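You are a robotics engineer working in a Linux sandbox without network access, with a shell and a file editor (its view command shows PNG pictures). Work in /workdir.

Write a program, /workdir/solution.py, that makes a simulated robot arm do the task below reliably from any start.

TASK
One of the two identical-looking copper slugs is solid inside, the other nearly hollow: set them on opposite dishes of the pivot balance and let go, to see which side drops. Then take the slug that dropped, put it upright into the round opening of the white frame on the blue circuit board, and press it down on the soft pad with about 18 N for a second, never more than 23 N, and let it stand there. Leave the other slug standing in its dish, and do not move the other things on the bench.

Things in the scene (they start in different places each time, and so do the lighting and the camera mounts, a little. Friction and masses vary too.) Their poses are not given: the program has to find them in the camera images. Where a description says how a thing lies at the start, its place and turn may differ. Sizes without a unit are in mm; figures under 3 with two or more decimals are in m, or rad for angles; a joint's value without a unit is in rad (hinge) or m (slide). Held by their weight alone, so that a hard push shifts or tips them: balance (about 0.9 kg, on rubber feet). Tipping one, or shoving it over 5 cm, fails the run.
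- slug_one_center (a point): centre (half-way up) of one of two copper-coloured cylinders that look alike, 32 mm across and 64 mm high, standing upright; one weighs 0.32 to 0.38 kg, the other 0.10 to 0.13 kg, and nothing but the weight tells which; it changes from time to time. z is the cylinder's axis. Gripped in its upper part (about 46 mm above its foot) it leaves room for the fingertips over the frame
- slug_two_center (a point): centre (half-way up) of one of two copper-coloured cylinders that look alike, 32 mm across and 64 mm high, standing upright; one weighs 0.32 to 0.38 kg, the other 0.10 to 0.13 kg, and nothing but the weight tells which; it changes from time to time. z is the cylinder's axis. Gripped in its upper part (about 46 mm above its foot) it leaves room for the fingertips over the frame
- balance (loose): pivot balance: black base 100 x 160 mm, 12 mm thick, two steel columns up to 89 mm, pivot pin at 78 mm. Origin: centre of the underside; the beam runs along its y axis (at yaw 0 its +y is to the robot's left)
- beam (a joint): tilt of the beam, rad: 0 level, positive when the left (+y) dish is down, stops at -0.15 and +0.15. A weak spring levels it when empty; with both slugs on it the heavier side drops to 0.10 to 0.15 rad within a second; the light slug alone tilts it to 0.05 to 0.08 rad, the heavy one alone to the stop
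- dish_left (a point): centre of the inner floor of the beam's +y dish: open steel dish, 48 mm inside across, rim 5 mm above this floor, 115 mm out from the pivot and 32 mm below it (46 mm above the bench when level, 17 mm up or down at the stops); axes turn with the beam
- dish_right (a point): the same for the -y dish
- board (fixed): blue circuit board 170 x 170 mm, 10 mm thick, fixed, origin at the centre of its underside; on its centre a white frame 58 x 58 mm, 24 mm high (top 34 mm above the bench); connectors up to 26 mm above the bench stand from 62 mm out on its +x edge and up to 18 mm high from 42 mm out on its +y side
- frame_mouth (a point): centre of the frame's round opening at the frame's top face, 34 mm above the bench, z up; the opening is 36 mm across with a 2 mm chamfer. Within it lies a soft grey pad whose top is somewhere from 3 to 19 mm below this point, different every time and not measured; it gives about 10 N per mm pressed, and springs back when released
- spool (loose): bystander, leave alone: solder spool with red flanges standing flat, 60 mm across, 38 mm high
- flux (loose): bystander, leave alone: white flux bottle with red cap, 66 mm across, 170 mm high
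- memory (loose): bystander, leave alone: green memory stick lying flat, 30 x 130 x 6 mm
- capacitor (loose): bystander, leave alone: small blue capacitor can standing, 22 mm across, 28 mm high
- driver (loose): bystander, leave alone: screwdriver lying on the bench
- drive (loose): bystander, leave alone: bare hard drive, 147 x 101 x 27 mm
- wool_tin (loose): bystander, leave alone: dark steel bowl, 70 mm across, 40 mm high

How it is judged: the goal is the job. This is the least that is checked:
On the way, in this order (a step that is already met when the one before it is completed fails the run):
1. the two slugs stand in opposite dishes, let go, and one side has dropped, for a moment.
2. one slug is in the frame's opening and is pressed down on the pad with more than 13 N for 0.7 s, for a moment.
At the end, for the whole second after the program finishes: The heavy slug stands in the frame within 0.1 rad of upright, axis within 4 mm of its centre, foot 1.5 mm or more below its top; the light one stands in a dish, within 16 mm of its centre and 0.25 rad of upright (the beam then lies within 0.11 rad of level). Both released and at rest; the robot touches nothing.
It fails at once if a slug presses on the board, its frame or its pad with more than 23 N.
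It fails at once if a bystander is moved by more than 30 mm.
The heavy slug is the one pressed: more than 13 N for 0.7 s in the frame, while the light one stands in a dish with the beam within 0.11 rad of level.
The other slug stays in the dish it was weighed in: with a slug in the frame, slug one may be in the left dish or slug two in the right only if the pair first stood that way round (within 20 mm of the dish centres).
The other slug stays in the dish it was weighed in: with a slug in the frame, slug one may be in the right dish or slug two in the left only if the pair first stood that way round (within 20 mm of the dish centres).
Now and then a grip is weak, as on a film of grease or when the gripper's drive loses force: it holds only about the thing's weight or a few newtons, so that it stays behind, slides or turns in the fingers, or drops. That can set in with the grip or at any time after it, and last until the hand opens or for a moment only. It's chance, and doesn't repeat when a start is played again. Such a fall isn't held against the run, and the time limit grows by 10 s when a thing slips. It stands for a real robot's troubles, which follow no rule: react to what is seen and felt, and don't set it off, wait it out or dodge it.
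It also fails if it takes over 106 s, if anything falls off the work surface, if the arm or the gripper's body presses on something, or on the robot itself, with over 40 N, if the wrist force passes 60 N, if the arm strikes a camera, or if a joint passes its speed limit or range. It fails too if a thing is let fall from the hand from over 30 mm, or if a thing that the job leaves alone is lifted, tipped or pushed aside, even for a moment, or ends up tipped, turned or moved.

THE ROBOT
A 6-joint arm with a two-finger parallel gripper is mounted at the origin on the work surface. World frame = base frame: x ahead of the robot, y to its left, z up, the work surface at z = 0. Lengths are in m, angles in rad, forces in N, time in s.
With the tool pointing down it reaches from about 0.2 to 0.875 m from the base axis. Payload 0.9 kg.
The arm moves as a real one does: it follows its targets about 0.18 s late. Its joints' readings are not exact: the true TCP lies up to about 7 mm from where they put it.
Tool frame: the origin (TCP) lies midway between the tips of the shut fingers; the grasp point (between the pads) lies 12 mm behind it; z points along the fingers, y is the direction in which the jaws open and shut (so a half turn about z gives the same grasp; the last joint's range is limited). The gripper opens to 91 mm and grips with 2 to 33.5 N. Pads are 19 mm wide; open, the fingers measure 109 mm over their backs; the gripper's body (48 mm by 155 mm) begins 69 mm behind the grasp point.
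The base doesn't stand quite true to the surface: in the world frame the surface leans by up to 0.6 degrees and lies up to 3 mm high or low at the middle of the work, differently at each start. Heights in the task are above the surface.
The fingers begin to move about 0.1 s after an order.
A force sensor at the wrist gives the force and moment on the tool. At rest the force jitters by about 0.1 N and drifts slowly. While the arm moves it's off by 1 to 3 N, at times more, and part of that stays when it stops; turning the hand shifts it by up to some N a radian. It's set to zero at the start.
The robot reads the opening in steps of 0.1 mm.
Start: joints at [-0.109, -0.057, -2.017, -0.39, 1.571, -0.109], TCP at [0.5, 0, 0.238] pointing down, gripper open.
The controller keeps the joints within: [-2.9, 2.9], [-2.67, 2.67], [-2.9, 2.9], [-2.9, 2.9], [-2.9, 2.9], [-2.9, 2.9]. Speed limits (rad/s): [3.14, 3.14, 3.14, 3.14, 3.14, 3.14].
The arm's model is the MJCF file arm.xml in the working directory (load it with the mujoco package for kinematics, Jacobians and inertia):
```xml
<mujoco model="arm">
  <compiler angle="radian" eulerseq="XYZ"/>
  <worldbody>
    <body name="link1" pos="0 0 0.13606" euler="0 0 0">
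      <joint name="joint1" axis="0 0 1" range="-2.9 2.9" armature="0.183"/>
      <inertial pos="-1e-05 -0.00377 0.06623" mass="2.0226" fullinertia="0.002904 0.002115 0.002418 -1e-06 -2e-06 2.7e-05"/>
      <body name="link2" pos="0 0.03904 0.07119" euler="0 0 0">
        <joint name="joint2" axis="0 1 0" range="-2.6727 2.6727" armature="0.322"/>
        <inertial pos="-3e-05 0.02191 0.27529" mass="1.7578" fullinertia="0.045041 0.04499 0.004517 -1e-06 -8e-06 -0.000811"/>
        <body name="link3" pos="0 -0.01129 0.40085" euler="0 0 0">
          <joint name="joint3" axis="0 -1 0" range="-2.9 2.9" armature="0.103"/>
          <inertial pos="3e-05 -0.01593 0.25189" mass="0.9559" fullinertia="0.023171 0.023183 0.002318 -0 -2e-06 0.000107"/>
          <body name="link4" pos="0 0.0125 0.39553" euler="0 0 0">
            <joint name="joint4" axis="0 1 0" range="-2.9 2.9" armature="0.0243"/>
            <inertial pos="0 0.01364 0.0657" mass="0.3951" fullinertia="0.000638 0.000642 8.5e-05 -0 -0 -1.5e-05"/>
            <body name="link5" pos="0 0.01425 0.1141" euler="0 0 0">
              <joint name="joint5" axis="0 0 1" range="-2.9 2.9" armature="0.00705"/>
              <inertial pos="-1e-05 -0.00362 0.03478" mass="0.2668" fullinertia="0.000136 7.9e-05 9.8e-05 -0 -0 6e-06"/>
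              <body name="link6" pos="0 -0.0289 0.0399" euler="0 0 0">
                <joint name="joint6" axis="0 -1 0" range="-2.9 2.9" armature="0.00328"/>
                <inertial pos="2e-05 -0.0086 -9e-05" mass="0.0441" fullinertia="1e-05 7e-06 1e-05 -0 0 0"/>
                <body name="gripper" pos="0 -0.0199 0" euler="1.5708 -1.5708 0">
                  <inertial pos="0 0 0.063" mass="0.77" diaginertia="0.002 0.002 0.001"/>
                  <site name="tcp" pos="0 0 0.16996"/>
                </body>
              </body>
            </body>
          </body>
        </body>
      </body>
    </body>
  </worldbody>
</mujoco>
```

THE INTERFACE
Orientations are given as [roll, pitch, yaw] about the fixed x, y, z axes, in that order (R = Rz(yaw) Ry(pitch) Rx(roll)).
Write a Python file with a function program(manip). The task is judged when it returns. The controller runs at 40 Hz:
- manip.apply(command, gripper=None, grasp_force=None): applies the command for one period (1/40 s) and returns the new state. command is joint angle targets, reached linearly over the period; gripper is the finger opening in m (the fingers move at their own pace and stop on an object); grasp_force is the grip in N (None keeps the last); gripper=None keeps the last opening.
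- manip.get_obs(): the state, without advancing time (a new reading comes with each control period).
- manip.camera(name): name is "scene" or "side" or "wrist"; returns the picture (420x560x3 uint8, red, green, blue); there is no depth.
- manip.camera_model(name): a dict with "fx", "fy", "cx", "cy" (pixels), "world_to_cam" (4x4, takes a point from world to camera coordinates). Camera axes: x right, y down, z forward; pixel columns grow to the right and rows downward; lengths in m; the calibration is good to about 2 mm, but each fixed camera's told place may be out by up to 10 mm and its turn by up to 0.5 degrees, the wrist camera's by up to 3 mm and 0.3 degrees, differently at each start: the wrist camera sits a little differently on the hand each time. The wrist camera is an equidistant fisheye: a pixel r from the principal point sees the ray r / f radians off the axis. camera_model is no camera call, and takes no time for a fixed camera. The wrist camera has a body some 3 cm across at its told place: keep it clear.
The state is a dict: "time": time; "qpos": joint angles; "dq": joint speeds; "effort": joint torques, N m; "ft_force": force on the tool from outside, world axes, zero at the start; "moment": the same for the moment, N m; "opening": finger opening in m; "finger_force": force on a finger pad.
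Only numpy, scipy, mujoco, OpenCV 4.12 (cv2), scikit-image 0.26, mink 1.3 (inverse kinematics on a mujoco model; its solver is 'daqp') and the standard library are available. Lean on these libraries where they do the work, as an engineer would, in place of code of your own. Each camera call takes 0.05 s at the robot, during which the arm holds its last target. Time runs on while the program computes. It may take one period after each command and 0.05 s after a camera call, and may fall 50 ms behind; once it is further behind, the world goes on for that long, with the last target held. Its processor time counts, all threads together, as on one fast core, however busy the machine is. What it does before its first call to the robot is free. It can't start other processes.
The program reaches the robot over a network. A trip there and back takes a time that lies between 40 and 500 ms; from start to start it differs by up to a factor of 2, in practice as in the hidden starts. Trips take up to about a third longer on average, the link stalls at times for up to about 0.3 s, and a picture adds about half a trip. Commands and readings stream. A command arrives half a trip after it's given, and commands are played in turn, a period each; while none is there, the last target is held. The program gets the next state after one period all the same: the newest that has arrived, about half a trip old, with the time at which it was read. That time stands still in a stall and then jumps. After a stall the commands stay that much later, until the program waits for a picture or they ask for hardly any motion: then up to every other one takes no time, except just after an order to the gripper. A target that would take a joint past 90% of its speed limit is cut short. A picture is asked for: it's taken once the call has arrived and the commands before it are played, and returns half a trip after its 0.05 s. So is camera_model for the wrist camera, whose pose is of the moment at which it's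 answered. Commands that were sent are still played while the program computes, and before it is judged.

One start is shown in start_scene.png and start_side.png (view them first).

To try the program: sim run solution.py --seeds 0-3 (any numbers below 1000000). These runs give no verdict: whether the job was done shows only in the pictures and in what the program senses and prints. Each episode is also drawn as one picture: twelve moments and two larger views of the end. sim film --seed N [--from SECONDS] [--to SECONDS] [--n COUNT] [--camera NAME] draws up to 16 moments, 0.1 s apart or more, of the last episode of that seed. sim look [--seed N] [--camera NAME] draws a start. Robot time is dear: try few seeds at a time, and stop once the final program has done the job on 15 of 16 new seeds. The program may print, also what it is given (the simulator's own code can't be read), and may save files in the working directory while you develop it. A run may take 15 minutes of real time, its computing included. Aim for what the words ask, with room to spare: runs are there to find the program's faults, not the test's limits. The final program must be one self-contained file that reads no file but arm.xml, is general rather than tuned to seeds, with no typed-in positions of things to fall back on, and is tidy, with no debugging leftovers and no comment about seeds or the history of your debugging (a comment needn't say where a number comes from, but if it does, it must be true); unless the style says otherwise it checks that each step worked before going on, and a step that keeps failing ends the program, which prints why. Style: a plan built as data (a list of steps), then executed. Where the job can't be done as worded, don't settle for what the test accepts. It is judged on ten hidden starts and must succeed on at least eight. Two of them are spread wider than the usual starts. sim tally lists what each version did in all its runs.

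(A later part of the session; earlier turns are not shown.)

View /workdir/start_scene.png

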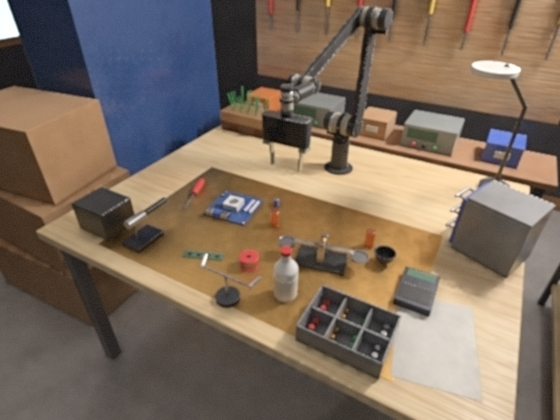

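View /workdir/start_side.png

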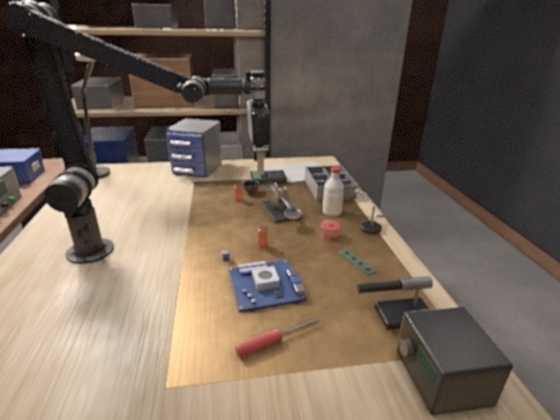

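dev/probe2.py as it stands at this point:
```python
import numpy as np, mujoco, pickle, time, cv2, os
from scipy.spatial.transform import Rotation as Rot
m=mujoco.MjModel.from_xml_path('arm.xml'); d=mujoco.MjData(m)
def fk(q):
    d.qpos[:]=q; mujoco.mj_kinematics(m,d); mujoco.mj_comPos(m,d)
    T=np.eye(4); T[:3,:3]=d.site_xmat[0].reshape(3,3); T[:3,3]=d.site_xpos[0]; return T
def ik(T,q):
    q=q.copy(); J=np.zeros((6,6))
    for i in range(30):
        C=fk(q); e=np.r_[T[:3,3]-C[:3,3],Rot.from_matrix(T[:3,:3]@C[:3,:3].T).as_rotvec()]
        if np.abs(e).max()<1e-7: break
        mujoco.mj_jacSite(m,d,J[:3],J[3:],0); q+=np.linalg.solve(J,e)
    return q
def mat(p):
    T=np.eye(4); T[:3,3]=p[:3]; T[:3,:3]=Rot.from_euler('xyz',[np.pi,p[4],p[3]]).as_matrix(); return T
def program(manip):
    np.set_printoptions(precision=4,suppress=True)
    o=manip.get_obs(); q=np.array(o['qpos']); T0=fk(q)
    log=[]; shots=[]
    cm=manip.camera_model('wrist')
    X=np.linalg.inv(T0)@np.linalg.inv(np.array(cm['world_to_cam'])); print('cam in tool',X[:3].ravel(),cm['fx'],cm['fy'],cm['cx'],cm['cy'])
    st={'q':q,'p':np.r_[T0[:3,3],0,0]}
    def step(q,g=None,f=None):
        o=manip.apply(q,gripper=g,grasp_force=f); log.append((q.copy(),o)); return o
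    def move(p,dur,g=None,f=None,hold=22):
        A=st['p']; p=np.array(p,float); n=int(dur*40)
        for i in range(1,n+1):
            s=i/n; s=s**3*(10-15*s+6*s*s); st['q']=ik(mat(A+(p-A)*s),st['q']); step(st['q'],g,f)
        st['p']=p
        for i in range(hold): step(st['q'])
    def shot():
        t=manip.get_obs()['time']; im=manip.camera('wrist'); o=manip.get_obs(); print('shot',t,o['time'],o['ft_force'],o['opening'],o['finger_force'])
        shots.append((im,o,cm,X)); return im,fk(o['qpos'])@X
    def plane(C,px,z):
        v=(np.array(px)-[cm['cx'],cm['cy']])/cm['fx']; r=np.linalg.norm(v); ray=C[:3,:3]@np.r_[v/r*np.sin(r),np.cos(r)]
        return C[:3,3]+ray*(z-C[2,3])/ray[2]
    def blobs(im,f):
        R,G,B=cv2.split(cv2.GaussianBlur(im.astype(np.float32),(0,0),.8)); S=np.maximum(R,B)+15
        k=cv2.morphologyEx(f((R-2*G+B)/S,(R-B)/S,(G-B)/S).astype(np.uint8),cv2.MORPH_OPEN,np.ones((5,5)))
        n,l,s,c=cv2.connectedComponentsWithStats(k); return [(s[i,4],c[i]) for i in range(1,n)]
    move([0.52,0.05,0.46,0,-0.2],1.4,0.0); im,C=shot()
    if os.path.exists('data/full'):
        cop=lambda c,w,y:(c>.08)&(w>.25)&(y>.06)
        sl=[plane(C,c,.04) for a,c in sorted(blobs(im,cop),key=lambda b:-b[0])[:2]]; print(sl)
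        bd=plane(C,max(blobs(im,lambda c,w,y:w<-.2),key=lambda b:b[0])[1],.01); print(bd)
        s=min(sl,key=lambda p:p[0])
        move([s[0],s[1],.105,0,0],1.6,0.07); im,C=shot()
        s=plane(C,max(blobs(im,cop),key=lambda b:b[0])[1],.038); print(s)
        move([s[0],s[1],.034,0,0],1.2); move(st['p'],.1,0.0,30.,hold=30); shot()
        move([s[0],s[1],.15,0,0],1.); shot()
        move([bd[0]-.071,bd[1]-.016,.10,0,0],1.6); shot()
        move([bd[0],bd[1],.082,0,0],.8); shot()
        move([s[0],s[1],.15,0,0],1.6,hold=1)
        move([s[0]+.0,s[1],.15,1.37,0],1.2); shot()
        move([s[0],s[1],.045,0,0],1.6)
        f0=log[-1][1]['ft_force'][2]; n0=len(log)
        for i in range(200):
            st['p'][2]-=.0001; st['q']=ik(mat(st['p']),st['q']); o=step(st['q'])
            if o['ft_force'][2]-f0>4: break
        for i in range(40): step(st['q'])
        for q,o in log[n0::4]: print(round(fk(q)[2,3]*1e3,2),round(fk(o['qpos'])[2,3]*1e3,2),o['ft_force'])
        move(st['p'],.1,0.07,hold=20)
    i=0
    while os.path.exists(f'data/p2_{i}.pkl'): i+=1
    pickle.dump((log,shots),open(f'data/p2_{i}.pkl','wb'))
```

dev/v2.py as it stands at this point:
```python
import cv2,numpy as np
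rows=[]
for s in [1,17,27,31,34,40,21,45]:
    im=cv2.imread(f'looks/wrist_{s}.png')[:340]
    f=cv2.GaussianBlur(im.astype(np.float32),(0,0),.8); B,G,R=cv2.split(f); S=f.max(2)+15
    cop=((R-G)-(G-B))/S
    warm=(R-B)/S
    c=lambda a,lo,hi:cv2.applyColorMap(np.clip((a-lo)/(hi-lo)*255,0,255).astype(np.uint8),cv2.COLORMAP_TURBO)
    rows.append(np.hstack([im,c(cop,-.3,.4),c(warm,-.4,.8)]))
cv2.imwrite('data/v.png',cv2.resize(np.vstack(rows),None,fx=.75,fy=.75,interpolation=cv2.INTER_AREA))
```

```bash
cd /workdir; cat > solution.py <<'EOF'
"""Weigh two copper slugs on a pivot balance, then press the heavy one into the frame.

Everything is found with the wrist camera: colour gives a first guess, and the
known shapes are then fitted to the edges in the picture. A slug in the hand is
measured in the same picture as the place it goes to, so errors of the camera
mount and of the joint readings largely cancel. The job itself is PLAN, at the end.

Poses are 4x4 matrices. A slug's frame has its origin at the foot and z along the axis.
"""
from dataclasses import dataclass
from typing import Callable

import cv2
import mink
import mujoco
import numpy as np
from scipy.optimize import least_squares
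from scipy.spatial.transform import Rotation

cv2.setNumThreads(1)

# Things (m, rad, N)
SLUG_RADIUS, SLUG_HEIGHT = 0.016, 0.064
PIVOT_HEIGHT, BEAM_ARM, DISH_DROP, BEAM_STOP = 0.078, 0.115, 0.032, 0.15
DISH_OUTER_RADIUS, DISH_RIM = 0.027, 0.005
MOUTH_HEIGHT, FRAME_SIDE, BOARD_SIDE = 0.034, 0.058, 0.170
CAP_HEIGHT = 0.165
LOW_CLUTTER_HEIGHT = 0.042

# Robot
PERIOD = 1 / 40
SERVO_LAG = 0.18
GRIP_FORCE = 30.0
OPEN, SHUT = 0.058, 0.0
WRIST_RANGE = 2.75                  # largest turn of the hand from the arm's bearing
TIP_ABOVE_FOOT = 0.034              # puts the grasp point 46 mm above the foot
HOVER = 0.070                       # a slug is looked at from this far above its grasp
FAST, SLOW = 0.30, 0.07             # mean speeds, m/s

# Pressing
PRESS_FORCE, PRESS_BAND, PRESS_TIME = 18.0, 1.5, 1.0
TOUCH_FORCE = 2.5

# The bench as mapped from above, and the hand poses (x, y, z, pitch) that view it
MAP_CELL = 0.004
MAP_X, MAP_Y = np.arange(0.20, 0.90, MAP_CELL), np.arange(-0.62, 0.55, MAP_CELL)
VIEWPOINTS = [(0.50, 0.10, 0.44, -0.20), (0.60, -0.10, 0.44, -0.22),
              (0.42, -0.20, 0.40, -0.15), (0.58, 0.22, 0.40, -0.20)]


class StepFailed(Exception):
    """A step did not have its intended result."""


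# ---------------------------------------------------------------- geometry

def pose(position=(0, 0, 0), roll=0.0, pitch=0.0, yaw=0.0):
    matrix = np.eye(4)
    matrix[:3, :3] = Rotation.from_euler("xyz", [roll, pitch, yaw]).as_matrix()
    matrix[:3, 3] = position
    return matrix


def shifted(matrix, offset):
    moved = matrix.copy()
    moved[:3, 3] += offset
    return moved


def raised(matrix, height):
    return shifted(matrix, (0, 0, height))


def transform(matrix, points):
    return np.asarray(points) @ matrix[:3, :3].T + matrix[:3, 3]


def wrap(angle):
    return (angle + np.pi) % (2 * np.pi) - np.pi


def yaw_of(matrix):
    return np.arctan2(matrix[1, 0], matrix[0, 0])


def gap(a, b):
    """Horizontal distance between two poses."""
    return np.linalg.norm(a[:2, 3] - b[:2, 3])


def ring(radius, z, count=32):
    angle = np.linspace(0, 2 * np.pi, count, endpoint=False)
    return np.c_[radius * np.cos(angle), radius * np.sin(angle), np.full(count, z)]


def box(xs, ys, zs):
    return np.array([(x, y, z) for x in xs for y in ys for z in zs])


inv = np.linalg.inv
DOWN = pose(roll=np.pi)
UPRIGHT_HOLD = pose((0, 0, TIP_ABOVE_FOOT)) @ DOWN          # slug in the tool frame
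SLUG_MIDDLE = pose((0, 0, SLUG_HEIGHT / 2))

SLUG_SHAPE = np.vstack([ring(0.0158, 0.001), ring(0.0158, SLUG_HEIGHT - 0.001),
                        ring(0.0148, 0.0), ring(0.0148, SLUG_HEIGHT)])     # bevelled ends
DISH_SHAPE = np.vstack([ring(DISH_OUTER_RADIUS, DISH_RIM), ring(DISH_OUTER_RADIUS, -0.002)])
BASE_SHAPE = box((-0.05, 0.05), (-0.08, 0.08), (0.004, 0.012))
FRAME_TOP_SHAPE = box((-0.5, 0.5), (-0.5, 0.5), (0.0,)) * FRAME_SIDE


def hand_pose(position, yaw=0.0, pitch=0.0):
    return pose(position, pitch=pitch, yaw=yaw) @ DOWN


def hand_coordinates(hand):
    """Position, roll, pitch and yaw, the yaw taken on the side the last joint can reach."""
    roll, pitch, yaw = Rotation.from_matrix((hand @ DOWN)[:3, :3]).as_euler("xyz")
    bearing = np.arctan2(hand[1, 3], hand[0, 3])
    return np.r_[hand[:3, 3], roll, pitch, bearing + wrap(yaw - bearing)]


def wrist_turn(coordinates):
    return coordinates[5] - np.arctan2(coordinates[1], coordinates[0])


@dataclass
class Balance:
    """Pose of the balance's base and the tilt of its beam. Side +1 is left, -1 right."""
    base: np.ndarray
    tilt: float = 0.0

    def dish(self, side, drop=None):
        """Pose of a dish's floor, x towards the pivot, with that side down by drop."""
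        tilt = self.tilt if drop is None else side * drop
        beam = self.base @ pose((0, 0, PIVOT_HEIGHT), roll=-tilt)
        return beam @ pose((0, side * BEAM_ARM, -DISH_DROP), yaw=-side * np.pi / 2)

    def obstacles(self):
        """Upright cylinders (x, y, radius, height) that enclose the balance."""
        parts = [(0.025, 0, 0.014, 0.090), (-0.025, 0, 0.014, 0.090)]
        for side in (1, -1):
            rise = -side * self.tilt
            parts += [(0, side * y, 0.010, 0.083 + rise * y) for y in (0.0, 0.028, 0.056, 0.082)]
            parts += [(0, side * BEAM_ARM, 0.029, 0.054 + rise * BEAM_ARM)]
        parts = np.array(parts)
        parts[:, :2] = transform(self.base, parts[:, :3] * (1, 1, 0))[:, :2]
        return parts


# ---------------------------------------------------------------- vision

def opened(mask, size):
    kernel = cv2.getStructuringElement(cv2.MORPH_ELLIPSE, (size, size))
    return cv2.morphologyEx(mask.astype(np.uint8), cv2.MORPH_OPEN, kernel) > 0


def grown(mask, size):
    return cv2.dilate(mask.astype(np.uint8), np.ones((size, size), np.uint8)) > 0


def contours(mask, min_area):
    found, _ = cv2.findContours(mask.astype(np.uint8), cv2.RETR_EXTERNAL, cv2.CHAIN_APPROX_NONE)
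    return [c[:, 0] for c in found if cv2.contourArea(c) >= min_area]


def sample(image, pixels):
    return cv2.remap(image.astype(np.float32, copy=False), pixels.astype(np.float32), None,
                     cv2.INTER_LINEAR)


class View:
    """One wrist picture, its colour classes, and the poses it was taken from."""

    def __init__(self, image, lens, hand, mount, opening):
        self.focal = np.array([lens["fx"], lens["fy"]])
        self.centre = np.array([lens["cx"], lens["cy"]])
        self.hand, self.camera = hand, hand @ mount
        self.to_camera = inv(self.camera)

        red, green, blue = cv2.split(cv2.GaussianBlur(image.astype(np.float32), (0, 0), 0.7))
        self.grey = 0.3 * red + 0.59 * green + 0.11 * blue
        self.channels = cv2.merge([self.grey, 0.5 * (red - blue), 0.6 * (red - 2 * green + blue)])
        scale = np.maximum(red, blue) + 15
        warm, ruddy = (red - blue) / scale, (red - 2 * green + blue) / scale
        self.hidden = self._gripper_mask(opening)
        seen = ~self.hidden
        self.red = opened((ruddy > 0.3) & (warm > 0.3) & (green - blue < 0.12 * (red - blue)), 3)
        self.copper = opened((ruddy > 0.07) & (warm > 0.12) & ~grown(self.red, 7), 5)
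        self.blue = (warm < -0.18) & seen
        self.neutral = (np.abs(warm) < 0.18) & seen & ~self.copper
        self.bench = (warm > 0.2) & (ruddy < 0.07) & (red > green)

    def _gripper_mask(self, opening):
        mask = np.zeros(self.grey.shape, np.uint8)
        edge = [(0.030, y, -0.070) for y in np.linspace(-0.12, 0.09, 15)]
        edge = self.project(transform(self.hand, edge))
        bottom = [(edge[-1, 0], 1000), (edge[0, 0], 1000)]
        cv2.fillPoly(mask, [np.vstack([edge, bottom]).astype(np.int32)], 1)
        for side in (1, -1):
            inner = side * (opening / 2 + 0.001)
            finger = np.vstack([box((-0.011, 0.011), (inner, inner + side * 0.009), (0.003,)),
                                box((-0.014, 0.014), (inner, inner + side * 0.016), (-0.065,))])
            mask |= self.silhouette(transform(self.hand, finger))
        return mask > 0

    def project(self, points):
        local = transform(self.to_camera, points)
        radius = np.hypot(local[..., 0], local[..., 1]) + 1e-12
        angle = np.arctan2(radius, local[..., 2])
        return self.centre + self.focal * local[..., :2] * (angle / radius)[..., None]

    def on_plane(self, pixels, height):
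        """Where the rays of pixels meet the horizontal plane at a height."""
        offset = (np.atleast_2d(pixels) - self.centre) / self.focal
        angle = np.linalg.norm(offset, axis=1, keepdims=True)
        rays = np.c_[offset * np.sinc(angle / np.pi), np.cos(angle)] @ self.camera[:3, :3].T
        return self.camera[:3, 3] + rays * (height - self.camera[2, 3]) / rays[:, 2:]

    def rectangle(self, contour, height):
        """Centre, long side, short side and direction of a contour laid on a plane."""
        points = self.on_plane(contour, height)[:, :2].astype(np.float32)
        centre, (a, b), degrees = cv2.minAreaRect(points * 1000)
        direction = np.radians(degrees if a >= b else degrees + 90)
        return np.r_[np.array(centre) / 1000, height], max(a, b) / 1000, min(a, b) / 1000, direction

    def from_above(self, height, *images):
        """The images resampled onto the bench map, for things at a height."""
        grid = np.stack(np.meshgrid(MAP_X, MAP_Y, [height], indexing="ij"), -1)[:, :, 0]
        pixels = self.project(grid)
        return [sample(image, pixels) for image in images]

    def silhouette(self, vertices):
        mask = np.zeros(self.grey.shape, np.uint8)
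        hull = cv2.convexHull(np.round(self.project(vertices) * 16).astype(np.int32))
        return cv2.fillConvexPoly(mask, hull, 1, shift=4)

    def _outline(self, vertices, spacing=3.0):
        """Evenly spaced points on a convex body's outline, as weights of its vertices,
        and their outward normals in the picture."""
        local = transform(self.to_camera, vertices)
        start = cv2.convexHull((local[:, :2] / local[:, 2:]).astype(np.float32),
                               returnPoints=False)[:, 0]
        end = np.roll(start, -1)
        pixels = self.project(vertices)
        along = np.r_[0, np.cumsum(np.linalg.norm(pixels[end] - pixels[start], axis=1))]
        place = np.interp(np.arange(0.5, along[-1], max(spacing, along[-1] / 120)),
                          along, np.arange(len(along)))
        edge, fraction = place.astype(int), place[:, None] % 1
        unit = np.eye(len(vertices))
        weights = unit[start[edge]] * (1 - fraction) + unit[end[edge]] * fraction
        points = weights @ vertices
        tangent = (self.project(points + 0.01 * (vertices[end] - vertices[start])[edge])
                   - self.project(points))
        normals = tangent[:, ::-1] * (1, -1) / np.linalg.norm(tangent, axis=1, keepdims=True)
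        return weights, normals

    def _edges(self, pixels, normals, reach, member):
        """Offset along each normal to the best edge at which member falls, and its strength."""
        steps = np.arange(-reach - 2.5, reach + 2.6, 0.5)
        lines = pixels[:, None] + steps[:, None] * normals[:, None]
        colour, inside = sample(self.channels, lines), sample(member, lines)
        change = np.linalg.norm(colour[:, 6:-4] - colour[:, 4:-6], axis=2)
        score = change * np.clip(inside[:, :-10] - inside[:, 10:], 0, 1)
        steps = steps[5:-5]
        best = np.argmax(score * np.exp(-0.5 * (steps / reach) ** 2), axis=1)
        best = np.clip(best, 1, len(steps) - 2)
        before, peak, after = (score[np.arange(len(best)), best + k] for k in (-1, 0, 1))
        bend = np.minimum(before - 2 * peak + after, -1e-6)
        return steps[best] + 0.5 * np.clip(0.5 * (before - after) / bend, -1, 1), peak

    def fit(self, bodies, guess, spread, member, reaches, covered=None, floor=-1.0):
        """Fit convex bodies to the edges of the picture.

        bodies(x) gives their vertices, guess and spread the prior on x, and member is high
        on the bodies and low around them. Outline in the covered mask or below the floor
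        height is left out. Returns x and the share of the outline that lies on an edge.
        """
        guess, spread = np.array(guess, float), np.array(spread, float)
        member = cv2.GaussianBlur(member.astype(np.float32), (0, 0), 1.0)
        usable = ~(self.hidden if covered is None else self.hidden | covered)
        usable = cv2.erode(usable.astype(np.uint8), np.ones((3, 3), np.uint8),
                           borderValue=0).astype(np.float32)
        scaled, support = np.zeros(len(guess)), 0.0
        for reach in reaches:
            weights, normals = zip(*map(self._outline, bodies(guess + spread * scaled)))
            normals = np.vstack(normals)

            def outline(u):
                return np.vstack([w @ v for w, v in zip(weights, bodies(guess + spread * u))])

            points = outline(scaled)
            pixels = self.project(points)
            offsets, strength = self._edges(pixels, normals, reach, member)
            in_view = (sample(usable, pixels[None])[0] > 0.99) & (points[:, 2] > floor)
            good = in_view & (strength > 2.0)
            if good.sum() < 10:
                return guess, 0.0
            targets = pixels + offsets[:, None] * normals

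            def misfit(u):
                return np.sum((self.project(outline(u)) - targets) * normals, axis=1)[good]

            def residuals(u):
                return np.r_[2 * np.arcsinh(misfit(u) / (0.25 * reach)), u]

            scaled = least_squares(residuals, scaled, method="lm", max_nfev=30, ftol=1e-3).x
            support = np.sum(np.abs(misfit(scaled)) < 1.2) / in_view.sum()
        return guess + spread * scaled, support


def copper_patches(view):
    """(contour, middle point) of each patch that could be a slug, largest first."""
    patches = []
    for contour in contours(view.copper & ~view.hidden, 100):
        middle, length, width, _ = view.rectangle(contour, SLUG_HEIGHT / 2)
        on_map = MAP_X[0] < middle[0] < MAP_X[-1] and MAP_Y[0] < middle[1] < MAP_Y[-1]
        if on_map and 0.022 < width < 0.062 and length < 0.13:
            patches.append((length * width, contour, middle))
    return [patch[1:] for patch in sorted(patches, key=lambda patch: -patch[0])]


def fit_slug(view, guess, spread, reaches=(14, 7, 3, 3), floor=-1.0):
    """Refine a slug's pose. spread is for a shift along the guess's own axes and for turns
    about its x and y. Returns the pose and its overlap with the copper in the picture."""
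    middle, to_foot = guess @ SLUG_MIDDLE, inv(SLUG_MIDDLE)

    def placed(x):
        return middle @ pose(x[:3], roll=x[3], pitch=x[4]) @ to_foot

    x, support = view.fit(lambda x: [transform(placed(x), SLUG_SHAPE)], np.zeros(5), spread,
                          view.copper, reaches, floor=floor)
    slug = placed(x)
    drawn = view.silhouette(transform(slug, SLUG_SHAPE)) > 0
    drawn &= ~view.hidden
    copper = view.copper & grown(drawn, 25) & ~view.hidden
    overlap = np.sum(drawn & copper) / max(np.sum(drawn | copper), 1)
    return slug, overlap if support > 0.3 else 0.0


def fit_loose_slug(view, contour):
    """Pose of a slug that may stand or lie, and how well it fits."""
    middle = view.rectangle(contour, 0.038)[0]
    standing = fit_slug(view, pose((middle[0], middle[1], 0.0)), (0.02, 0.02, 0.004, 1e-4, 1e-4))
    middle, _, _, direction = view.rectangle(contour, SLUG_RADIUS)
    lying = fit_slug(view, pose(middle, pitch=np.pi / 2, yaw=direction) @ inv(SLUG_MIDDLE),
                     (0.004, 0.02, 0.02, 0.5, 1e-4))
    return max(standing, lying, key=lambda found: found[1])


def is_lying(slug):
    return abs(slug[2, 2]) < 0.5


def fit_balance(view, guess, spread, tilts, reaches=(9, 5, 3)):
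    """Refine the balance (spread: x, y, z, yaw, tilt), starting from each of the tilts."""
    def placed(x):
        return Balance(pose(x[:3], yaw=x[3]), x[4])

    def bodies(x):
        balance = placed(x)
        dishes = [transform(balance.dish(side), DISH_SHAPE) for side in (1, -1)]
        return dishes + [transform(balance.base, BASE_SHAPE)]

    start = np.r_[guess.base[:3, 3], yaw_of(guess.base)]
    covered = grown(view.copper, 7)
    fits = [view.fit(bodies, np.r_[start, tilt], spread, view.neutral, reaches, covered)
            for tilt in tilts]
    x, support = max(fits, key=lambda found: found[1])
    return placed(x), support


def find_balance(view):
    """Search the map for two grey discs with a black base between them."""
    dark = view.neutral & (view.grey < 0.65 * np.median(view.grey[view.bench]))
    steel, = view.from_above(0.05, view.neutral & ~dark)
    black, = view.from_above(0.012, dark)
    discs = 1.5 * cv2.blur(steel, (10, 10)) - cv2.blur(steel, (21, 21))
    black = cv2.blur(black, (5, 5))
    probes = [(2.0, discs, 0, side * BEAM_ARM) for side in (1, -1)]
    for x, y, _ in box((-1, 1), (-0.06, 0.06), (0,)):
        probes += [(0.25, black, 0.036 * x, y), (-0.25, black, 0.066 * x, y)]
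    best = (-np.inf, None)
    for yaw in np.arange(-np.pi / 2, np.pi / 2, 0.05):
        turn = pose(yaw=yaw)[:2, :2] / MAP_CELL
        score = sum(weight * np.roll(image, -np.round(turn @ (x, y)).astype(int), (0, 1))
                    for weight, image, x, y in probes)
        i, j = np.unravel_index(np.argmax(score), score.shape)
        if score[i, j] > best[0]:
            best = (score[i, j], pose((MAP_X[i], MAP_Y[j], 0), yaw=yaw))
    return fit_balance(view, Balance(best[1]), (0.01, 0.01, 0.004, 0.05, 0.003), [0.0], (6, 4, 3))


def find_board(view):
    """Rough pose of the frame's mouth from the blue square, and how square that is."""
    best = (None, 0.0)
    for contour in contours(grown(view.blue, 3), 1500):
        middle, length, width, direction = view.rectangle(contour, 0.01)
        quality = 1 - (abs(length - BOARD_SIDE) + abs(width - BOARD_SIDE)) / BOARD_SIDE
        if quality > best[1] and MAP_Y[0] < middle[1] < MAP_Y[-1] and middle[0] > MAP_X[0]:
            best = (pose((middle[0], middle[1], MOUTH_HEIGHT), yaw=direction), quality)
    return best


def find_bottles(view):
    """Positions of red things the size of the flux bottle's cap."""
    caps = [view.rectangle(contour, CAP_HEIGHT) for contour in contours(view.red, 150)]
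    return [middle[:2] for middle, length, width, _ in caps if width > 0.02 and length < 0.044]


def fit_mouth(view, guess, spread, reaches):
    """Refine the mouth's pose (spread: x, y, z, yaw) on the square top of the frame."""
    def placed(x):
        return pose(x[:3], yaw=x[3])

    x, support = view.fit(lambda x: [transform(placed(x), FRAME_TOP_SHAPE)],
                          np.r_[guess[:3, 3], yaw_of(guess)], spread, view.grey / 80, reaches,
                          grown(view.copper, 9))
    return placed(x), support


def find_mouth(view, guess):
    """Find the frame near a rough guess, seen from straight above."""
    for contour in contours(opened(view.neutral & ~grown(view.blue, 3), 7), 2000):
        middle, length, width, direction = view.rectangle(contour, guess[2, 3])
        square = 0.75 * FRAME_SIDE < width and length < 1.3 * FRAME_SIDE
        if square and np.linalg.norm(middle - guess[:3, 3]) < 0.04:
            guess = pose(middle, yaw=direction)
            break
    return fit_mouth(view, guess, (0.01, 0.01, 0.006, 0.1), (10, 5, 3, 2))


# ---------------------------------------------------------------- robot

class Arm:
    """Cartesian motion, gripper and wrist camera."""

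    def __init__(self, manip):
        self.manip = manip
        model = mujoco.MjModel.from_xml_path("arm.xml")
        self.goal, self.probe = mink.Configuration(model), mink.Configuration(model)
        self.task = mink.FrameTask("tcp", "site", position_cost=1.0, orientation_cost=0.3)
        self.limits = [mink.ConfigurationLimit(model)]
        self.state = manip.get_obs()
        self.goal.update(np.array(self.state["qpos"]))
        self.command = hand_coordinates(self.measured())
        self.opening, self.holding = None, False
        self.lens = manip.camera_model("wrist")
        self.state = manip.get_obs()
        self.mount = inv(self.measured()) @ inv(np.array(self.lens["world_to_cam"]))
        self.picture_times = []

    @property
    def target(self):
        return pose(self.command[:3], *self.command[3:]) @ DOWN

    @property
    def force(self):
        return np.array(self.state["ft_force"])

    @property
    def delay(self):
        """Time from giving a command to reading its effect; a picture takes 1.5 trips."""
        return SERVO_LAG + (np.median(self.picture_times) - 0.05) / 1.5

    def measured(self):
        self.probe.update(np.array(self.state["qpos"]))
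        return self.probe.get_transform_frame_to_world("tcp", "site").as_matrix()

    def tick(self):
        """Send the present command for one period. Returns whether the reading is new."""
        self.task.set_target(mink.SE3.from_matrix(self.target))
        for _ in range(2):
            speed = mink.solve_ik(self.goal, [self.task], PERIOD, "daqp", damping=1e-6,
                                  limits=self.limits)
            self.goal.integrate_inplace(speed, PERIOD)
        before = self.state["time"]
        self.state = self.manip.apply(self.goal.q, gripper=self.opening, grasp_force=GRIP_FORCE)
        return self.state["time"] > before

    def has_slug(self):
        return abs(self.state["opening"] - 2 * SLUG_RADIUS) < 0.005

    def move(self, *waypoints, speed=FAST, guard=None):
        """Pass through hand poses on overlapping minimum-jerk legs.

        With a guard the hand stops if the force changes by that much; returns whether it
        got through."""
        points = [self.command] + [hand_coordinates(hand) for hand in waypoints]
        legs = np.diff(points, axis=0)
        turns = np.abs(np.diff([wrist_turn(point) for point in points]))
        lengths = np.linalg.norm(legs[:, :3], axis=1)
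        times = np.max([lengths / speed, 1.9 * np.sqrt(lengths), turns / 1.2,
                        np.abs(legs[:, 3:5]).max(axis=1) / 0.7, np.full(len(legs), 0.15)], axis=0)
        overlaps = 0.3 * np.minimum(times[:-1], times[1:])
        starts = np.r_[0, np.cumsum(times[:-1] - overlaps)]
        tare = self.force
        for time in np.arange(PERIOD, starts[-1] + times[-1] + PERIOD, PERIOD):
            s = np.clip((time - starts) / times, 0, 1)
            self.command = points[0] + (s ** 3 * (10 - 15 * s + 6 * s ** 2)) @ legs
            self.tick()
            if guard and np.linalg.norm(self.force - tare) > guard:
                self.command = hand_coordinates(self.measured())
                return False
        return True

    def settle(self, tolerance=0.001, timeout=1.5):
        """Wait until the hand has reached its target, or has come to rest short of it."""
        history = []
        for _ in range(int(timeout / PERIOD)):
            if not self.tick():
                continue
            position = self.measured()[:3, 3]
            history.append(position)
            resting = len(history) > 16 and np.linalg.norm(position - history[-8]) < 0.0002
            if resting or np.linalg.norm(position - self.command[:3]) < tolerance:
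                return

    def mean_force(self, count=8):
        readings = []
        while len(readings) < count:
            if self.tick():
                readings.append(self.force)
        return np.mean(readings, axis=0)

    def grip(self):
        self.opening, widths = SHUT, []
        for _ in range(int(2.0 / PERIOD)):
            if self.tick():
                widths.append(self.state["opening"])
            if len(widths) > 6 and widths[-1] < 0.040 and np.ptp(widths[-6:]) < 0.0004:
                break
        self.holding = self.has_slug()

    def release(self):
        self.opening, self.holding = OPEN, False
        for _ in range(int(2.0 / PERIOD)):
            self.tick()
            if self.state["opening"] > OPEN - 0.006:
                return
        raise StepFailed("the fingers did not open")

    def look(self, tolerance=0.001):
        self.settle(tolerance)
        asked = self.state["time"]
        image = self.manip.camera("wrist")
        self.state = self.manip.get_obs()
        self.picture_times.append(self.state["time"] - asked)
        return View(image, self.lens, self.measured(), self.mount, self.state["opening"])


def hand_spheres():
    """Spheres (x, y, z, radius) in the tool frame that cover the open hand and its camera."""
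    fingers = [(x, side * (OPEN / 2 + 0.005), z, 0.007)
               for side in (1, -1) for x in (-0.005, 0.005) for z in (-0.005, -0.02, -0.04, -0.06)]
    body = [(x, y, z, 0.012) for x in (-0.014, 0.014) for y in np.linspace(-0.068, 0.068, 7)
            for z in (-0.090, -0.130)]
    return np.array(fingers + body + [(0.071, -0.016, -0.149, 0.022), (0, 0, -0.2, 0.045)])


HAND_SPHERES = hand_spheres()


def clearance(hand, obstacles):
    """Least distance from the open hand to upright cylinders (x, y, radius, height)."""
    centres = transform(hand, HAND_SPHERES[:, :3])[:, None]
    sideways = np.linalg.norm(centres[..., :2] - obstacles[:, :2], axis=2) - obstacles[:, 2]
    distance = np.maximum(sideways, centres[..., 2] - obstacles[:, 3]) - HAND_SPHERES[:, 3:]
    return distance.min(initial=1.0)


# ---------------------------------------------------------------- the job

@dataclass
class Slug:
    """What is known about one slug."""
    pose: np.ndarray
    side: int = 0               # the dish it is weighed in
    in_dish: bool = False
    lost: bool = False


class Job:
    """What the robot knows about the bench, and the steps of the plan."""

    def __init__(self, manip):
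        self.arm = Arm(manip)
        self.slugs = {}         # by role: "first", "second" and, once weighed, "heavy", "light"
        self.balance = self.mouth = self.carried = None
        self.hold = UPRIGHT_HOLD
        self.jaw_offset = 0.0   # where the camera sees the middle between the jaws, along tool y
        self.bottles, self.clutter = [], np.zeros((0, 4))

    # ---- keeping clear

    def other(self, slug):
        return next(s for s in self.slugs.values() if s is not slug)

    def obstacles(self, ignore=None):
        rows = [] if self.balance is None else list(self.balance.obstacles())
        for x, y in self.bottles:
            rows += [(x, y, 0.037, 0.145), (x, y, 0.022, 0.173)]
        for slug in self.slugs.values():
            if slug is not ignore and slug is not self.carried:
                x, y, z = (slug.pose @ SLUG_MIDDLE)[:3, 3]
                rows.append((x, y, 0.022, z + SLUG_HEIGHT / 2))
        return np.array(rows).reshape(-1, 4)

    def travel(self, hand):
        """Go up as far as the things on the way require, across, and down to a pose."""
        start = self.arm.target
        obstacles = self.obstacles()
        line = np.linspace(start[:2, 3], hand[:2, 3], 30)[:, None]
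        distance = np.linalg.norm(line - obstacles[:, :2], axis=2).min(axis=0) - obstacles[:, 2]
        below_tip = TIP_ABOVE_FOOT + 0.005 if self.arm.holding else 0.0
        height = 0.018 + max(
            obstacles[distance < 0.05, 3].max(initial=LOW_CLUTTER_HEIGHT) + below_tip,
            obstacles[distance < 0.10, 3].max(initial=0.0) - 0.075)
        waypoints = [raised(end, height - end[2, 3]) for end in (start, hand) if end[2, 3] < height]
        self.arm.move(*waypoints, hand)

    def best_hand(self, hands, ignore, penalties=0.0):
        """Index of the hand pose that best combines room around it with little turning."""
        obstacles = self.obstacles(ignore)
        away = np.linalg.norm(self.clutter[:, :2] - hands[0][:2, 3], axis=1)
        clutter = self.clutter[away < 0.15]
        costs, rooms = [], []
        for hand in hands:
            coordinates = hand_coordinates(hand)
            rooms.append(clearance(hand, obstacles))
            costs.append(300 * max(0.0, 0.018 - rooms[-1])
                         + 100 * max(0.0, 0.012 - clearance(hand, clutter))
                         + 0.15 * abs(coordinates[5] - self.arm.command[5])
                         + 100 * (abs(wrist_turn(coordinates)) > WRIST_RANGE))
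        best = int(np.argmin(np.array(costs) + penalties))
        if rooms[best] < -0.004:
            raise StepFailed("there is no room for the hand")
        return best

    def dish_twist(self, slug):
        """Turn of the hand over a slug's dish: jaws across the beam and the camera towards
        the pivot, unless something is in the way."""
        twists = np.add.outer([0, np.pi], [0, 0.25, -0.25, 0.5, -0.5]).ravel()
        dish = self.balance.dish(slug.side, BEAM_STOP)
        hands = [dish @ pose(yaw=twist) @ inv(UPRIGHT_HOLD) for twist in twists]
        penalties = 2 * np.abs(np.sin(twists)) + 1.5 * (np.cos(twists) < 0)
        return pose(yaw=twists[self.best_hand(hands, slug, penalties)])

    # ---- looking

    def overviews(self, viewpoints):
        self.arm.opening = SHUT
        for x, y, z, pitch in viewpoints:
            self.travel(hand_pose((x, y, z), pitch=pitch))
            yield self.arm.look(0.003)

    def look_over(self, target, heading, height, ahead=0.0):
        """Picture with the fingertips at a height, the camera ahead of the target by so much."""
        turn = hand_pose((0, 0, 0), yaw=heading)
        offset = turn[:3, :3] @ (self.arm.mount[:3, 3] - (ahead, 0, 0))
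        self.travel(shifted(turn, np.r_[target[:2, 3] - offset[:2], height]))
        return self.arm.look()

    def read_balance(self, view, tilts):
        balance, support = fit_balance(view, self.balance, (0.006, 0.006, 0.003, 0.02, 0.05), tilts)
        if support < 0.45:
            balance, support = fit_balance(view, self.balance, (0.02, 0.02, 0.003, 0.1, 0.05),
                                           tilts, (30, 16, 8, 5, 3))
        if support < 0.45:
            raise StepFailed("the balance is not where it was")
        self.balance = balance

    def see_in_dish(self, view, slug, twist):
        """Update the pose of a slug that should stand in its dish."""
        dish = self.balance.dish(slug.side)
        seen, overlap = fit_slug(view, dish @ twist, (0.006, 0.006, 0.002, 0.01, 0.01))
        slug.in_dish = overlap > 0.7 and gap(seen, dish) < 0.014
        slug.lost = not slug.in_dish
        if slug.lost:
            raise StepFailed("a slug is not standing in its dish")
        slug.pose = seen

    def see_on_bench(self, view, slug):
        """Update the pose of a slug that stands or lies near where it was last seen."""
        other = (self.other(slug).pose @ SLUG_MIDDLE)[:3, 3]
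        expected = (slug.pose @ SLUG_MIDDLE)[:3, 3]
        patches = [(np.linalg.norm(middle[:2] - expected[:2]), contour)
                   for contour, middle in copper_patches(view)
                   if cv2.pointPolygonTest(contour, tuple(view.project(other)), True) < -3]
        if not patches:
            return False
        seen, overlap = fit_loose_slug(view, min(patches, key=lambda patch: patch[0])[1])
        if overlap > 0.65:
            slug.pose = seen
        return overlap > 0.65

    def search(self, slug):
        """Find a slug that has left the hand: first near where that happened, then all over."""
        x, y = slug.pose[:2, 3]
        for view in self.overviews([(x - 0.03, y, 0.30, -0.1)] + VIEWPOINTS):
            if self.see_on_bench(view, slug):
                slug.lost = False
                slug.in_dish = (not is_lying(slug.pose)
                                and gap(slug.pose, self.balance.dish(slug.side)) < 0.025)
                return
        raise StepFailed("the slug is nowhere to be seen")

    def check_grip(self):
        if not self.arm.has_slug():
            slug, self.carried, self.arm.holding = self.carried, None, False
            slug.pose, slug.lost = pose(np.r_[self.arm.command[:2], 0.0]), True
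            raise StepFailed("the slug slipped out of the fingers")

    def measure_hold(self, view):
        """Measure how the slug sits in the hand."""
        self.check_grip()
        spread = (0.004, 0.003, 0.008, 0.004, 0.1)
        seen, overlap = fit_slug(view, view.hand @ self.hold, spread, (20, 10, 5, 3, 3))
        if overlap < 0.75:
            grasp = pose((0, 0, -0.012))
            guesses = [grasp @ pose(pitch=turn) @ inv(grasp) @ pose((0, 0, slide)) @ UPRIGHT_HOLD
                       for turn in (-0.6, 0.0, 0.6) for slide in (0.0, 0.018)]
            seen, overlap = max((fit_slug(view, view.hand @ guess, spread, (20, 10, 5, 3, 3))
                                 for guess in guesses), key=lambda found: found[1])
        if overlap < 0.6:
            raise StepFailed("the slug cannot be made out in the hand")
        self.hold = inv(view.hand) @ seen
        self.jaw_offset = (self.hold @ SLUG_MIDDLE)[1, 3]

    # ---- handling

    def grasp(self, slug, hand, hold):
        """Come down along the fingers onto a grasp pose and close the hand."""
        arm = self.arm
        above = hand @ pose((0, 0, -0.04))
        arm.move(above)
        arm.settle(0.002)
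        if not arm.move(hand, speed=SLOW, guard=9.0):
            arm.move(above, speed=SLOW)
            raise StepFailed("the fingers met something on the way to the slug")
        arm.settle()
        arm.grip()
        if not arm.holding:
            arm.release()
            arm.move(above)
            raise StepFailed("the fingers closed on nothing")
        self.carried, self.hold = slug, hold

    def let_go(self, resting):
        """Leave the carried slug at a pose and draw the hand back along its fingers."""
        slug, self.carried = self.carried, None
        slug.pose = resting
        self.arm.release()
        self.arm.move(self.arm.target @ pose((0, 0, -HOVER)), speed=0.1)

    def approach(self, slug, holds, penalties=0.0):
        """Hover over a slug on the bench until it has been measured from the side it will be
        grasped from. Returns the best of the holds, or None if the slug is not as thought."""
        lying = is_lying(slug.pose)
        self.arm.opening = OPEN
        for _ in range(3):
            best = self.best_hand([slug.pose @ inv(hold) for hold in holds], slug, penalties)
            hand = slug.pose @ inv(holds[best])
            heading = yaw_of(hand)
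            expected = slug.pose @ SLUG_MIDDLE
            self.travel(hand_pose(np.r_[expected[:2, 3], TIP_ABOVE_FOOT + HOVER], yaw=heading))
            if not self.see_on_bench(self.arm.look(), slug):
                slug.lost = True
                raise StepFailed("the slug is not where it was")
            if is_lying(slug.pose) != lying:
                return None
            if slug.pose[:3, 2] @ expected[:3, 2] < 0:
                slug.pose = slug.pose @ SLUG_MIDDLE @ pose(roll=np.pi) @ inv(SLUG_MIDDLE)
                slug.pose = slug.pose @ pose(yaw=np.pi) @ pose(yaw=np.pi)
            if gap(slug.pose @ SLUG_MIDDLE, expected) < 0.015:
                return holds[best]
        raise StepFailed("the slug does not come to rest")

    def stand_up(self, slug):
        """Take a lying slug with the hand aslant, turn it upright and put it down."""
        arm = self.arm
        # In the lying slug's frame x points down; the grasp is a little above its axis.
        grasp_point = SLUG_MIDDLE @ pose((-0.004, 0, 0))
        options = [(end, slant, flip) for end in (1, -1) for slant in (0.785, 0.5)
                   for flip in (0, np.pi)]
        holds = [inv(grasp_point @ pose(pitch=np.pi / 2 + end * slant) @ pose((0, 0, 0.012), yaw=flip))
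                 for end, slant, flip in options]
        hold = self.approach(slug, holds, np.array([0.785 - slant for _, slant, _ in options]))
        if hold is None:
            return
        self.grasp(slug, slug.pose @ inv(hold) @ pose((0, -self.jaw_offset, 0)), hold)
        if hold[2, 2] > 0:      # the end nearer the wrist becomes the top
            hold = hold @ SLUG_MIDDLE @ pose(roll=np.pi) @ inv(SLUG_MIDDLE)
        spot = self.free_spot(slug)
        headings = np.arctan2(spot[1], spot[0]) + np.arange(0, 2 * np.pi, np.pi / 6)
        places = [pose(spot, yaw=heading) for heading in headings]
        place = places[self.best_hand([place @ inv(hold) for place in places], slug)]
        hand = place @ inv(hold)
        arm.move(raised(arm.target, 0.11), raised(hand, 0.11), raised(hand, 0.012))
        arm.settle()
        self.check_grip()
        self.feel_down(0.025)
        self.let_go(place)

    def free_spot(self, slug):
        """A place on the bench near a slug, with room for the hand all around."""
        things = np.vstack([self.obstacles(slug), self.clutter])
        spots = box(np.arange(0.36, 0.62, 0.02), np.arange(-0.3, 0.3, 0.02), (0.0,))
        room = (np.linalg.norm(spots[:, None, :2] - things[:, :2], axis=2) - things[:, 2]).min(axis=1)
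        way = np.linalg.norm(spots - slug.pose[:3, 3], axis=1)
        return spots[np.argmax(np.minimum(room, 0.10) - 0.1 * way)]

    def feel_down(self, depth):
        """Lower the hand until it touches, never commanding far beyond where it is."""
        arm = self.arm
        tare, lowest = arm.mean_force(), arm.command[2] - depth
        while arm.force[2] - tare[2] < TOUCH_FORCE and arm.command[2] > lowest:
            arm.command[2] = max(arm.command[2] - 0.008 * PERIOD, arm.measured()[2, 3] - 0.002)
            arm.tick()
        arm.command[2] = arm.measured()[2, 3]

    def pick_from_bench(self, slug):
        holds = [UPRIGHT_HOLD @ pose(yaw=turn) for turn in np.arange(0, 2 * np.pi, np.pi / 12)]
        for _ in range(3):
            if is_lying(slug.pose):
                self.stand_up(slug)
                continue
            hold = self.approach(slug, holds)
            if hold is not None:
                hand = slug.pose @ inv(hold) @ pose((0, -self.jaw_offset, 0))
                self.grasp(slug, hand, shifted(UPRIGHT_HOLD, (0, self.jaw_offset, 0)))
                self.arm.move(raised(hand, HOVER), speed=0.1)
                return
        raise StepFailed("the slug could not be stood up")

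    def pick_from_dish(self, slug):
        arm, side = self.arm, slug.side
        twist = self.dish_twist(slug)
        arm.opening = OPEN
        dish = self.balance.dish(side) @ twist
        self.travel(hand_pose(dish[:3, 3] + (0, 0, TIP_ABOVE_FOOT + HOVER), yaw=yaw_of(dish)))
        view = arm.look()
        self.read_balance(view, [self.balance.tilt, side * 0.12])
        self.see_in_dish(view, slug, twist)
        hold = shifted(UPRIGHT_HOLD, (0, self.jaw_offset, 0))
        self.grasp(slug, slug.pose @ inv(hold), hold)
        # The dish rises as it is relieved: go up with it before lifting off.
        hand_on_dish = inv(self.balance.dish(side)) @ arm.target
        arm.move(self.balance.dish(side, -0.02) @ hand_on_dish, speed=0.025)
        top = self.balance.dish(side, -0.08) @ hand_on_dish
        level = hand_pose(top[:3, 3] + (0, 0, 0.05), yaw=yaw_of(top))
        arm.move(raised(top, 0.006), level, speed=0.05)
        slug.in_dish = False
        self.balance.tilt = -side * 0.065 if self.other(slug).in_dish else 0.0

    def push_on_pad(self, tare):
        """Go down into the opening under force control and hold the pressing force.
        Returns False if the slug slides in the fingers instead."""
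        arm = self.arm
        gain = 6e-5 / arm.delay             # m/s per N, low enough not to overshoot
        touched_at, held_since = None, None
        deadline = arm.state["time"] + 16.0
        while arm.state["time"] < deadline:
            if not arm.tick():
                continue
            force, height = arm.force - tare, arm.measured()[2, 3]
            sideways = np.sign(force[:2]) * np.maximum(np.abs(force[:2]) - 0.6, 0)
            arm.command[:2] += gain * sideways * PERIOD
            if force[2] > TOUCH_FORCE:
                touched_at = height if touched_at is None else touched_at
                arm.command[2] -= gain * (PRESS_FORCE - force[2]) * PERIOD
            else:
                touched_at = None
                arm.command[2] = max(arm.command[2] - 0.006 * PERIOD, height - 0.0016)
            sliding = touched_at is not None and touched_at - height > 0.005
            if sliding or height < self.mouth[2, 3] + 0.005 or not arm.has_slug():
                return False
            if abs(force[2] - PRESS_FORCE) > PRESS_BAND:
                held_since = None
            elif held_since is None:
                held_since = arm.state["time"]
            elif arm.state["time"] - held_since >= PRESS_TIME:
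                print(f"pressed with {force[2]:.1f} N")
                arm.move(shifted(arm.measured(), (0, 0, touched_at - height)), speed=0.003)
                arm.settle(0.0005, 0.6)
                return True
        return False

    # ---- steps

    def survey(self):
        """Find the slugs, the balance, the board, the tall bottle and the low clutter."""
        slugs, self.bottles, free, taken = [], [], 0.0, 0.0
        balance = board = (None, 0.0)
        for count, view in enumerate(self.overviews(VIEWPOINTS), 1):
            if balance[1] < 0.7:
                balance = max(balance, find_balance(view), key=lambda found: found[1])
            board = max(board, find_board(view), key=lambda found: found[1])
            self.bottles += find_bottles(view)
            for contour, _ in copper_patches(view)[:4]:
                middle = view.rectangle(contour, 0.038)[0]
                slugs.append(fit_slug(view, pose((middle[0], middle[1], 0.0)),
                                      (0.02, 0.02, 0.002, 1e-4, 1e-4), (6, 3)))
            bench, other = view.from_above(0.02, (view.bench | view.copper) & ~view.hidden,
                                           ~(view.bench | grown(view.copper, 5) | view.hidden))
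            free, taken = free + bench, taken + other
            distinct = []
            for seen, overlap in sorted(slugs, key=lambda found: -found[1]):
                if overlap > 0.6 and all(gap(seen, known) > 0.028 for known in distinct):
                    distinct.append(seen)
            if count >= 2 and len(distinct) >= 2 and balance[1] > 0.5 and board[1] > 0.75:
                break
        else:
            raise StepFailed("the slugs, the balance and the board were not all found")
        self.balance, self.mouth = balance[0], board[0]
        i, j = np.nonzero(opened((taken > 0.5) & (free < 0.5), 3)[::2, ::2])
        self.clutter = np.array([(x, y, MAP_CELL, LOW_CLUTTER_HEIGHT)
                                 for x, y in zip(MAP_X[2 * i], MAP_Y[2 * j])])
        right, left = sorted(distinct[:2], key=lambda seen: (inv(self.balance.base) @ seen)[1, 3])
        self.slugs = {"first": Slug(left, side=1), "second": Slug(right, side=-1)}

    def pick(self, role):
        slug = self.slugs[role]
        if self.carried is not slug:
            if slug.lost:
                self.search(slug)
            if slug.in_dish and "heavy" not in self.slugs:
                return          # it is already where the next step would put it
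            if slug.in_dish:
                self.pick_from_dish(slug)
            else:
                self.pick_from_bench(slug)
        self.arm.settle(0.008)
        self.check_grip()

    def set_in_dish(self, role):
        """Lower the slug with its dish to about where the beam will rest, and let go."""
        arm, slug = self.arm, self.slugs[role]
        side, twist = slug.side, self.dish_twist(slug)
        if not slug.in_dish:
            loaded = self.other(slug).in_dish
            dish = self.balance.dish(side) @ twist
            view = self.look_over(dish, yaw_of(dish), 0.145, ahead=0.035)
            self.measure_hold(view)
            self.read_balance(view, [-side * 0.065, -side * BEAM_STOP] if loaded else [0.0])
            drop = side * self.balance.tilt
            rest = -0.11 if drop < -0.11 else 0.10

            def hand_at(angle):
                return self.balance.dish(side, angle) @ twist @ inv(self.hold)

            arm.move(raised(hand_at(drop), 0.035), raised(hand_at(drop), 0.012))
            arm.settle(0.0015)
            self.check_grip()
            arm.move(hand_at(drop), speed=0.03, guard=9.0)
            arm.move(hand_at(rest), speed=0.025, guard=9.0)
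            arm.settle()
            self.check_grip()
            self.balance.tilt = side * rest
            slug.in_dish = True
            self.let_go(self.balance.dish(side))
        else:
            dish = self.balance.dish(side) @ twist
            self.travel(hand_pose(dish[:3, 3] + (0, 0, TIP_ABOVE_FOOT + HOVER), yaw=yaw_of(dish)))
        view = arm.look(0.002)
        self.read_balance(view, [self.balance.tilt])
        self.see_in_dish(view, slug, twist)

    def weigh(self):
        """Look at the whole balance and see which side has dropped."""
        base = self.balance.base
        view = self.look_over(base, yaw_of(base), 0.22, ahead=0.02)
        self.read_balance(view, [-0.125, 0.125])
        for slug in self.slugs.values():
            self.see_in_dish(view, slug, np.eye(4))
        tilt = self.balance.tilt
        if abs(tilt) < 0.06:
            raise StepFailed(f"neither side has dropped (tilt {tilt:.3f} rad)")
        heavy = next(slug for slug in self.slugs.values() if slug.side * tilt > 0)
        self.slugs.update(heavy=heavy, light=self.other(heavy))
        print(f"the {'left' if tilt > 0 else 'right'} side dropped, by {abs(tilt):.3f} rad")

    def align(self):
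        """Bring the slug upright to just above the opening, measuring both twice."""
        arm = self.arm
        bearing = np.arctan2(self.mouth[1, 3], self.mouth[0, 3])
        turns = np.array([0, 0.4, -0.4, 0.8, -0.8, 1.2, -1.2, 1.57, -1.57])
        places = [pose(self.mouth[:3, 3], yaw=bearing + turn) for turn in turns]
        hands = [raised(place, -0.02) @ inv(UPRIGHT_HOLD) for place in places]
        heading = bearing + turns[self.best_hand(hands, self.carried, 0.4 * np.abs(turns))]

        def hand_above(height):
            return pose(self.mouth[:3, 3] + (0, 0, height), yaw=heading) @ inv(self.hold)

        view = self.look_over(self.mouth, heading, MOUTH_HEIGHT + TIP_ABOVE_FOOT + 0.04, 0.01)
        self.measure_hold(view)
        mouth, support = find_mouth(view, self.mouth)
        if support < 0.6:
            raise StepFailed("the frame was not found on the board")
        self.mouth = mouth
        arm.move(hand_above(0.025), hand_above(0.009))
        view = arm.look(0.0006)
        self.measure_hold(view)
        mouth, support = fit_mouth(view, self.mouth, (0.001, 0.001, 0.0005, 0.01), (4, 2, 2))
        if support > 0.5:
            self.mouth = mouth
        arm.move(hand_above(0.003), speed=0.02)
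        arm.settle(0.0005)
        self.check_grip()

    def press(self):
        """Press the slug on the pad; if it slides in the fingers, take hold of it anew."""
        arm = self.arm
        tare = arm.mean_force()     # with the slug hanging, so the change is the load on the pad
        for _ in range(3):
            if self.push_on_pad(tare):
                return
            print("the slug slid while being pressed: gripping it anew")
            arm.command = hand_coordinates(arm.measured())
            arm.release()
            arm.move(raised(arm.target, self.mouth[2, 3] + 0.020 - arm.command[2]), speed=0.03)
            arm.settle()
            arm.grip()
            self.check_grip()
        raise StepFailed("the pressing force could not be held")

    def leave_in_frame(self):
        """Let go, and see that the slug stands in the opening."""
        arm, slug = self.arm, self.slugs["heavy"]
        if self.carried:
            self.let_go(arm.measured() @ self.hold)
        view = arm.look()
        guess = pose(self.mouth[:3, 3] - (0, 0, 0.01))
        seen, overlap = fit_slug(view, guess, (0.004, 0.004, 0.01, 0.01, 0.01),
                                 floor=self.mouth[2, 3])
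        if overlap < 0.6 or gap(seen, self.mouth) > 0.005:
            slug.lost = True
            raise StepFailed("the slug is not standing in the opening")

    def check_light_slug(self):
        slug = self.slugs["light"]
        base = self.balance.base
        view = self.look_over(base, yaw_of(base), 0.22, ahead=0.02)
        self.read_balance(view, [slug.side * 0.065])
        self.see_in_dish(view, slug, np.eye(4))
        if not 0 < slug.side * self.balance.tilt < 0.11:
            raise StepFailed(f"the beam is not as a light slug leaves it ({self.balance.tilt:.3f})")


@dataclass(frozen=True)
class Step:
    name: str
    action: Callable
    args: tuple = ()
    back: int = 0       # how many steps to go back after a failure


PLAN = [
    Step("survey the bench", Job.survey),
    Step("pick up the first slug", Job.pick, ("first",)),
    Step("set it in the left dish", Job.set_in_dish, ("first",), back=1),
    Step("pick up the second slug", Job.pick, ("second",)),
    Step("set it in the right dish", Job.set_in_dish, ("second",), back=1),
    Step("see which side dropped", Job.weigh, back=4),
    Step("pick up the slug that dropped", Job.pick, ("heavy",)),
    Step("hold it over the opening", Job.align, back=1),
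    Step("press it on the pad", Job.press, back=2),
    Step("let it stand in the frame", Job.leave_in_frame, back=3),
    Step("check the slug left in its dish", Job.check_light_slug),
]
MAX_FAILURES = 4        # of any one step


def program(manip):
    job = Job(manip)
    failures = [0] * len(PLAN)
    index = 0
    while index < len(PLAN):
        step = PLAN[index]
        try:
            step.action(job, *step.args)
        except StepFailed as why:
            failures[index] += 1
            print(f"{job.arm.state['time']:5.1f} s  failed to {step.name}: {why}")
            if failures[index] == MAX_FAILURES:
                print(f"giving up: could not {step.name}")
                return
            index -= step.back
        else:
            print(f"{job.arm.state['time']:5.1f} s  done: {step.name}")
            index += 1
EOF
cat > dev/t1.py <<'EOF'
import sys,pickle,time,cv2,numpy as np
sys.path[:0]=['.','dev']
import solution as S
from solution import *
from probe2 import fk
np.set_printoptions(precision=4,suppress=True,linewidth=150)
def V(s): return View(s[0],s[2],fk(s[1]['qpos']),s[3],s[1]['opening'])
def draw(v,im,bodies,sc=2):
    for b in bodies:
        w,n=v._outline(b); 
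        for p in v.project(w@b): cv2.circle(im,tuple(np.round((p+.5)*sc-.5).astype(int)),1,(0,255,0),-1)
def big(s,v):
    im=s[0][...,::-1].copy(); im[v.hidden]=im[v.hidden]*.6+(60,0,60); return cv2.resize(im,None,fx=2,fy=2,interpolation=cv2.INTER_CUBIC)
def bb(b): return [transform(b.dish(s),DISH_SHAPE) for s in (1,-1)]+[transform(b.base,BASE_SHAPE)]
if __name__=='__main__':
  out=[]
  for i in (2,1,0):
    shots=pickle.load(open(f'data/p2_{i}.pkl','rb'))[1]
    t=time.process_time(); v=V(shots[0]); t1=time.process_time()
    b,q=find_balance(v); t2=time.process_time(); print('bal',b.base[:3,3],yaw_of(b.base),q,t1-t,t2-t1)
    m,q=find_board(v); print('board',m[:3,3],q, find_bottles(v))
    im=big(shots[0],v); draw(v,im,bb(b))
    for c,mid in copper_patches(v):
        t=time.process_time();s,o=fit_loose_slug(v,c); print(s[:3,3],is_lying(s),o,time.process_time()-t); draw(v,im,[transform(s,SLUG_SHAPE)])
    if i: out.append(im)
  for k in range(1,7):
    v=V(shots[k]); im=big(shots[k],v); print('--',k)
    if k==1:
        s,o=fit_loose_slug(v,copper_patches(v)[0][0]); print(s[:3,3],o)
    else:
        s,o=fit_slug(v,v.hand@UPRIGHT_HOLD,(0.004, 0.003, 0.008, 0.004, 0.1),(20,10,5,3,3)); h=inv(v.hand)@s; print(s[:3,3],'hold',h[:3,3],h[:3,2],o)
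    draw(v,im,[transform(s,SLUG_SHAPE)])
    if k in(1,2,3,6):
        t=time.process_time();b2,q=fit_balance(v,b,(0.006, 0.006, 0.003, 0.02, 0.05),[0.]); print('bal',b2.base[:3,3],yaw_of(b2.base),b2.tilt,q,b2.dish(-1)[:3,3],time.process_time()-t); draw(v,im,bb(b2))
    if k==4: m,q=find_mouth(v,m)
    if k==5: m,q=fit_mouth(v,m,(0.001, 0.001, 0.0005, 0.01), (4, 2, 2))
    if k in (4,5): print('mouth',m[:3,3],q); draw(v,im,[transform(m,FRAME_TOP_SHAPE)])
    if k in (1,3,5,6): out.append(im)
  cv2.imwrite('data/v.png',np.vstack([np.hstack(out[i*2:i*2+2]) for i in range(3)]))
EOF
python dev/t1.py
```

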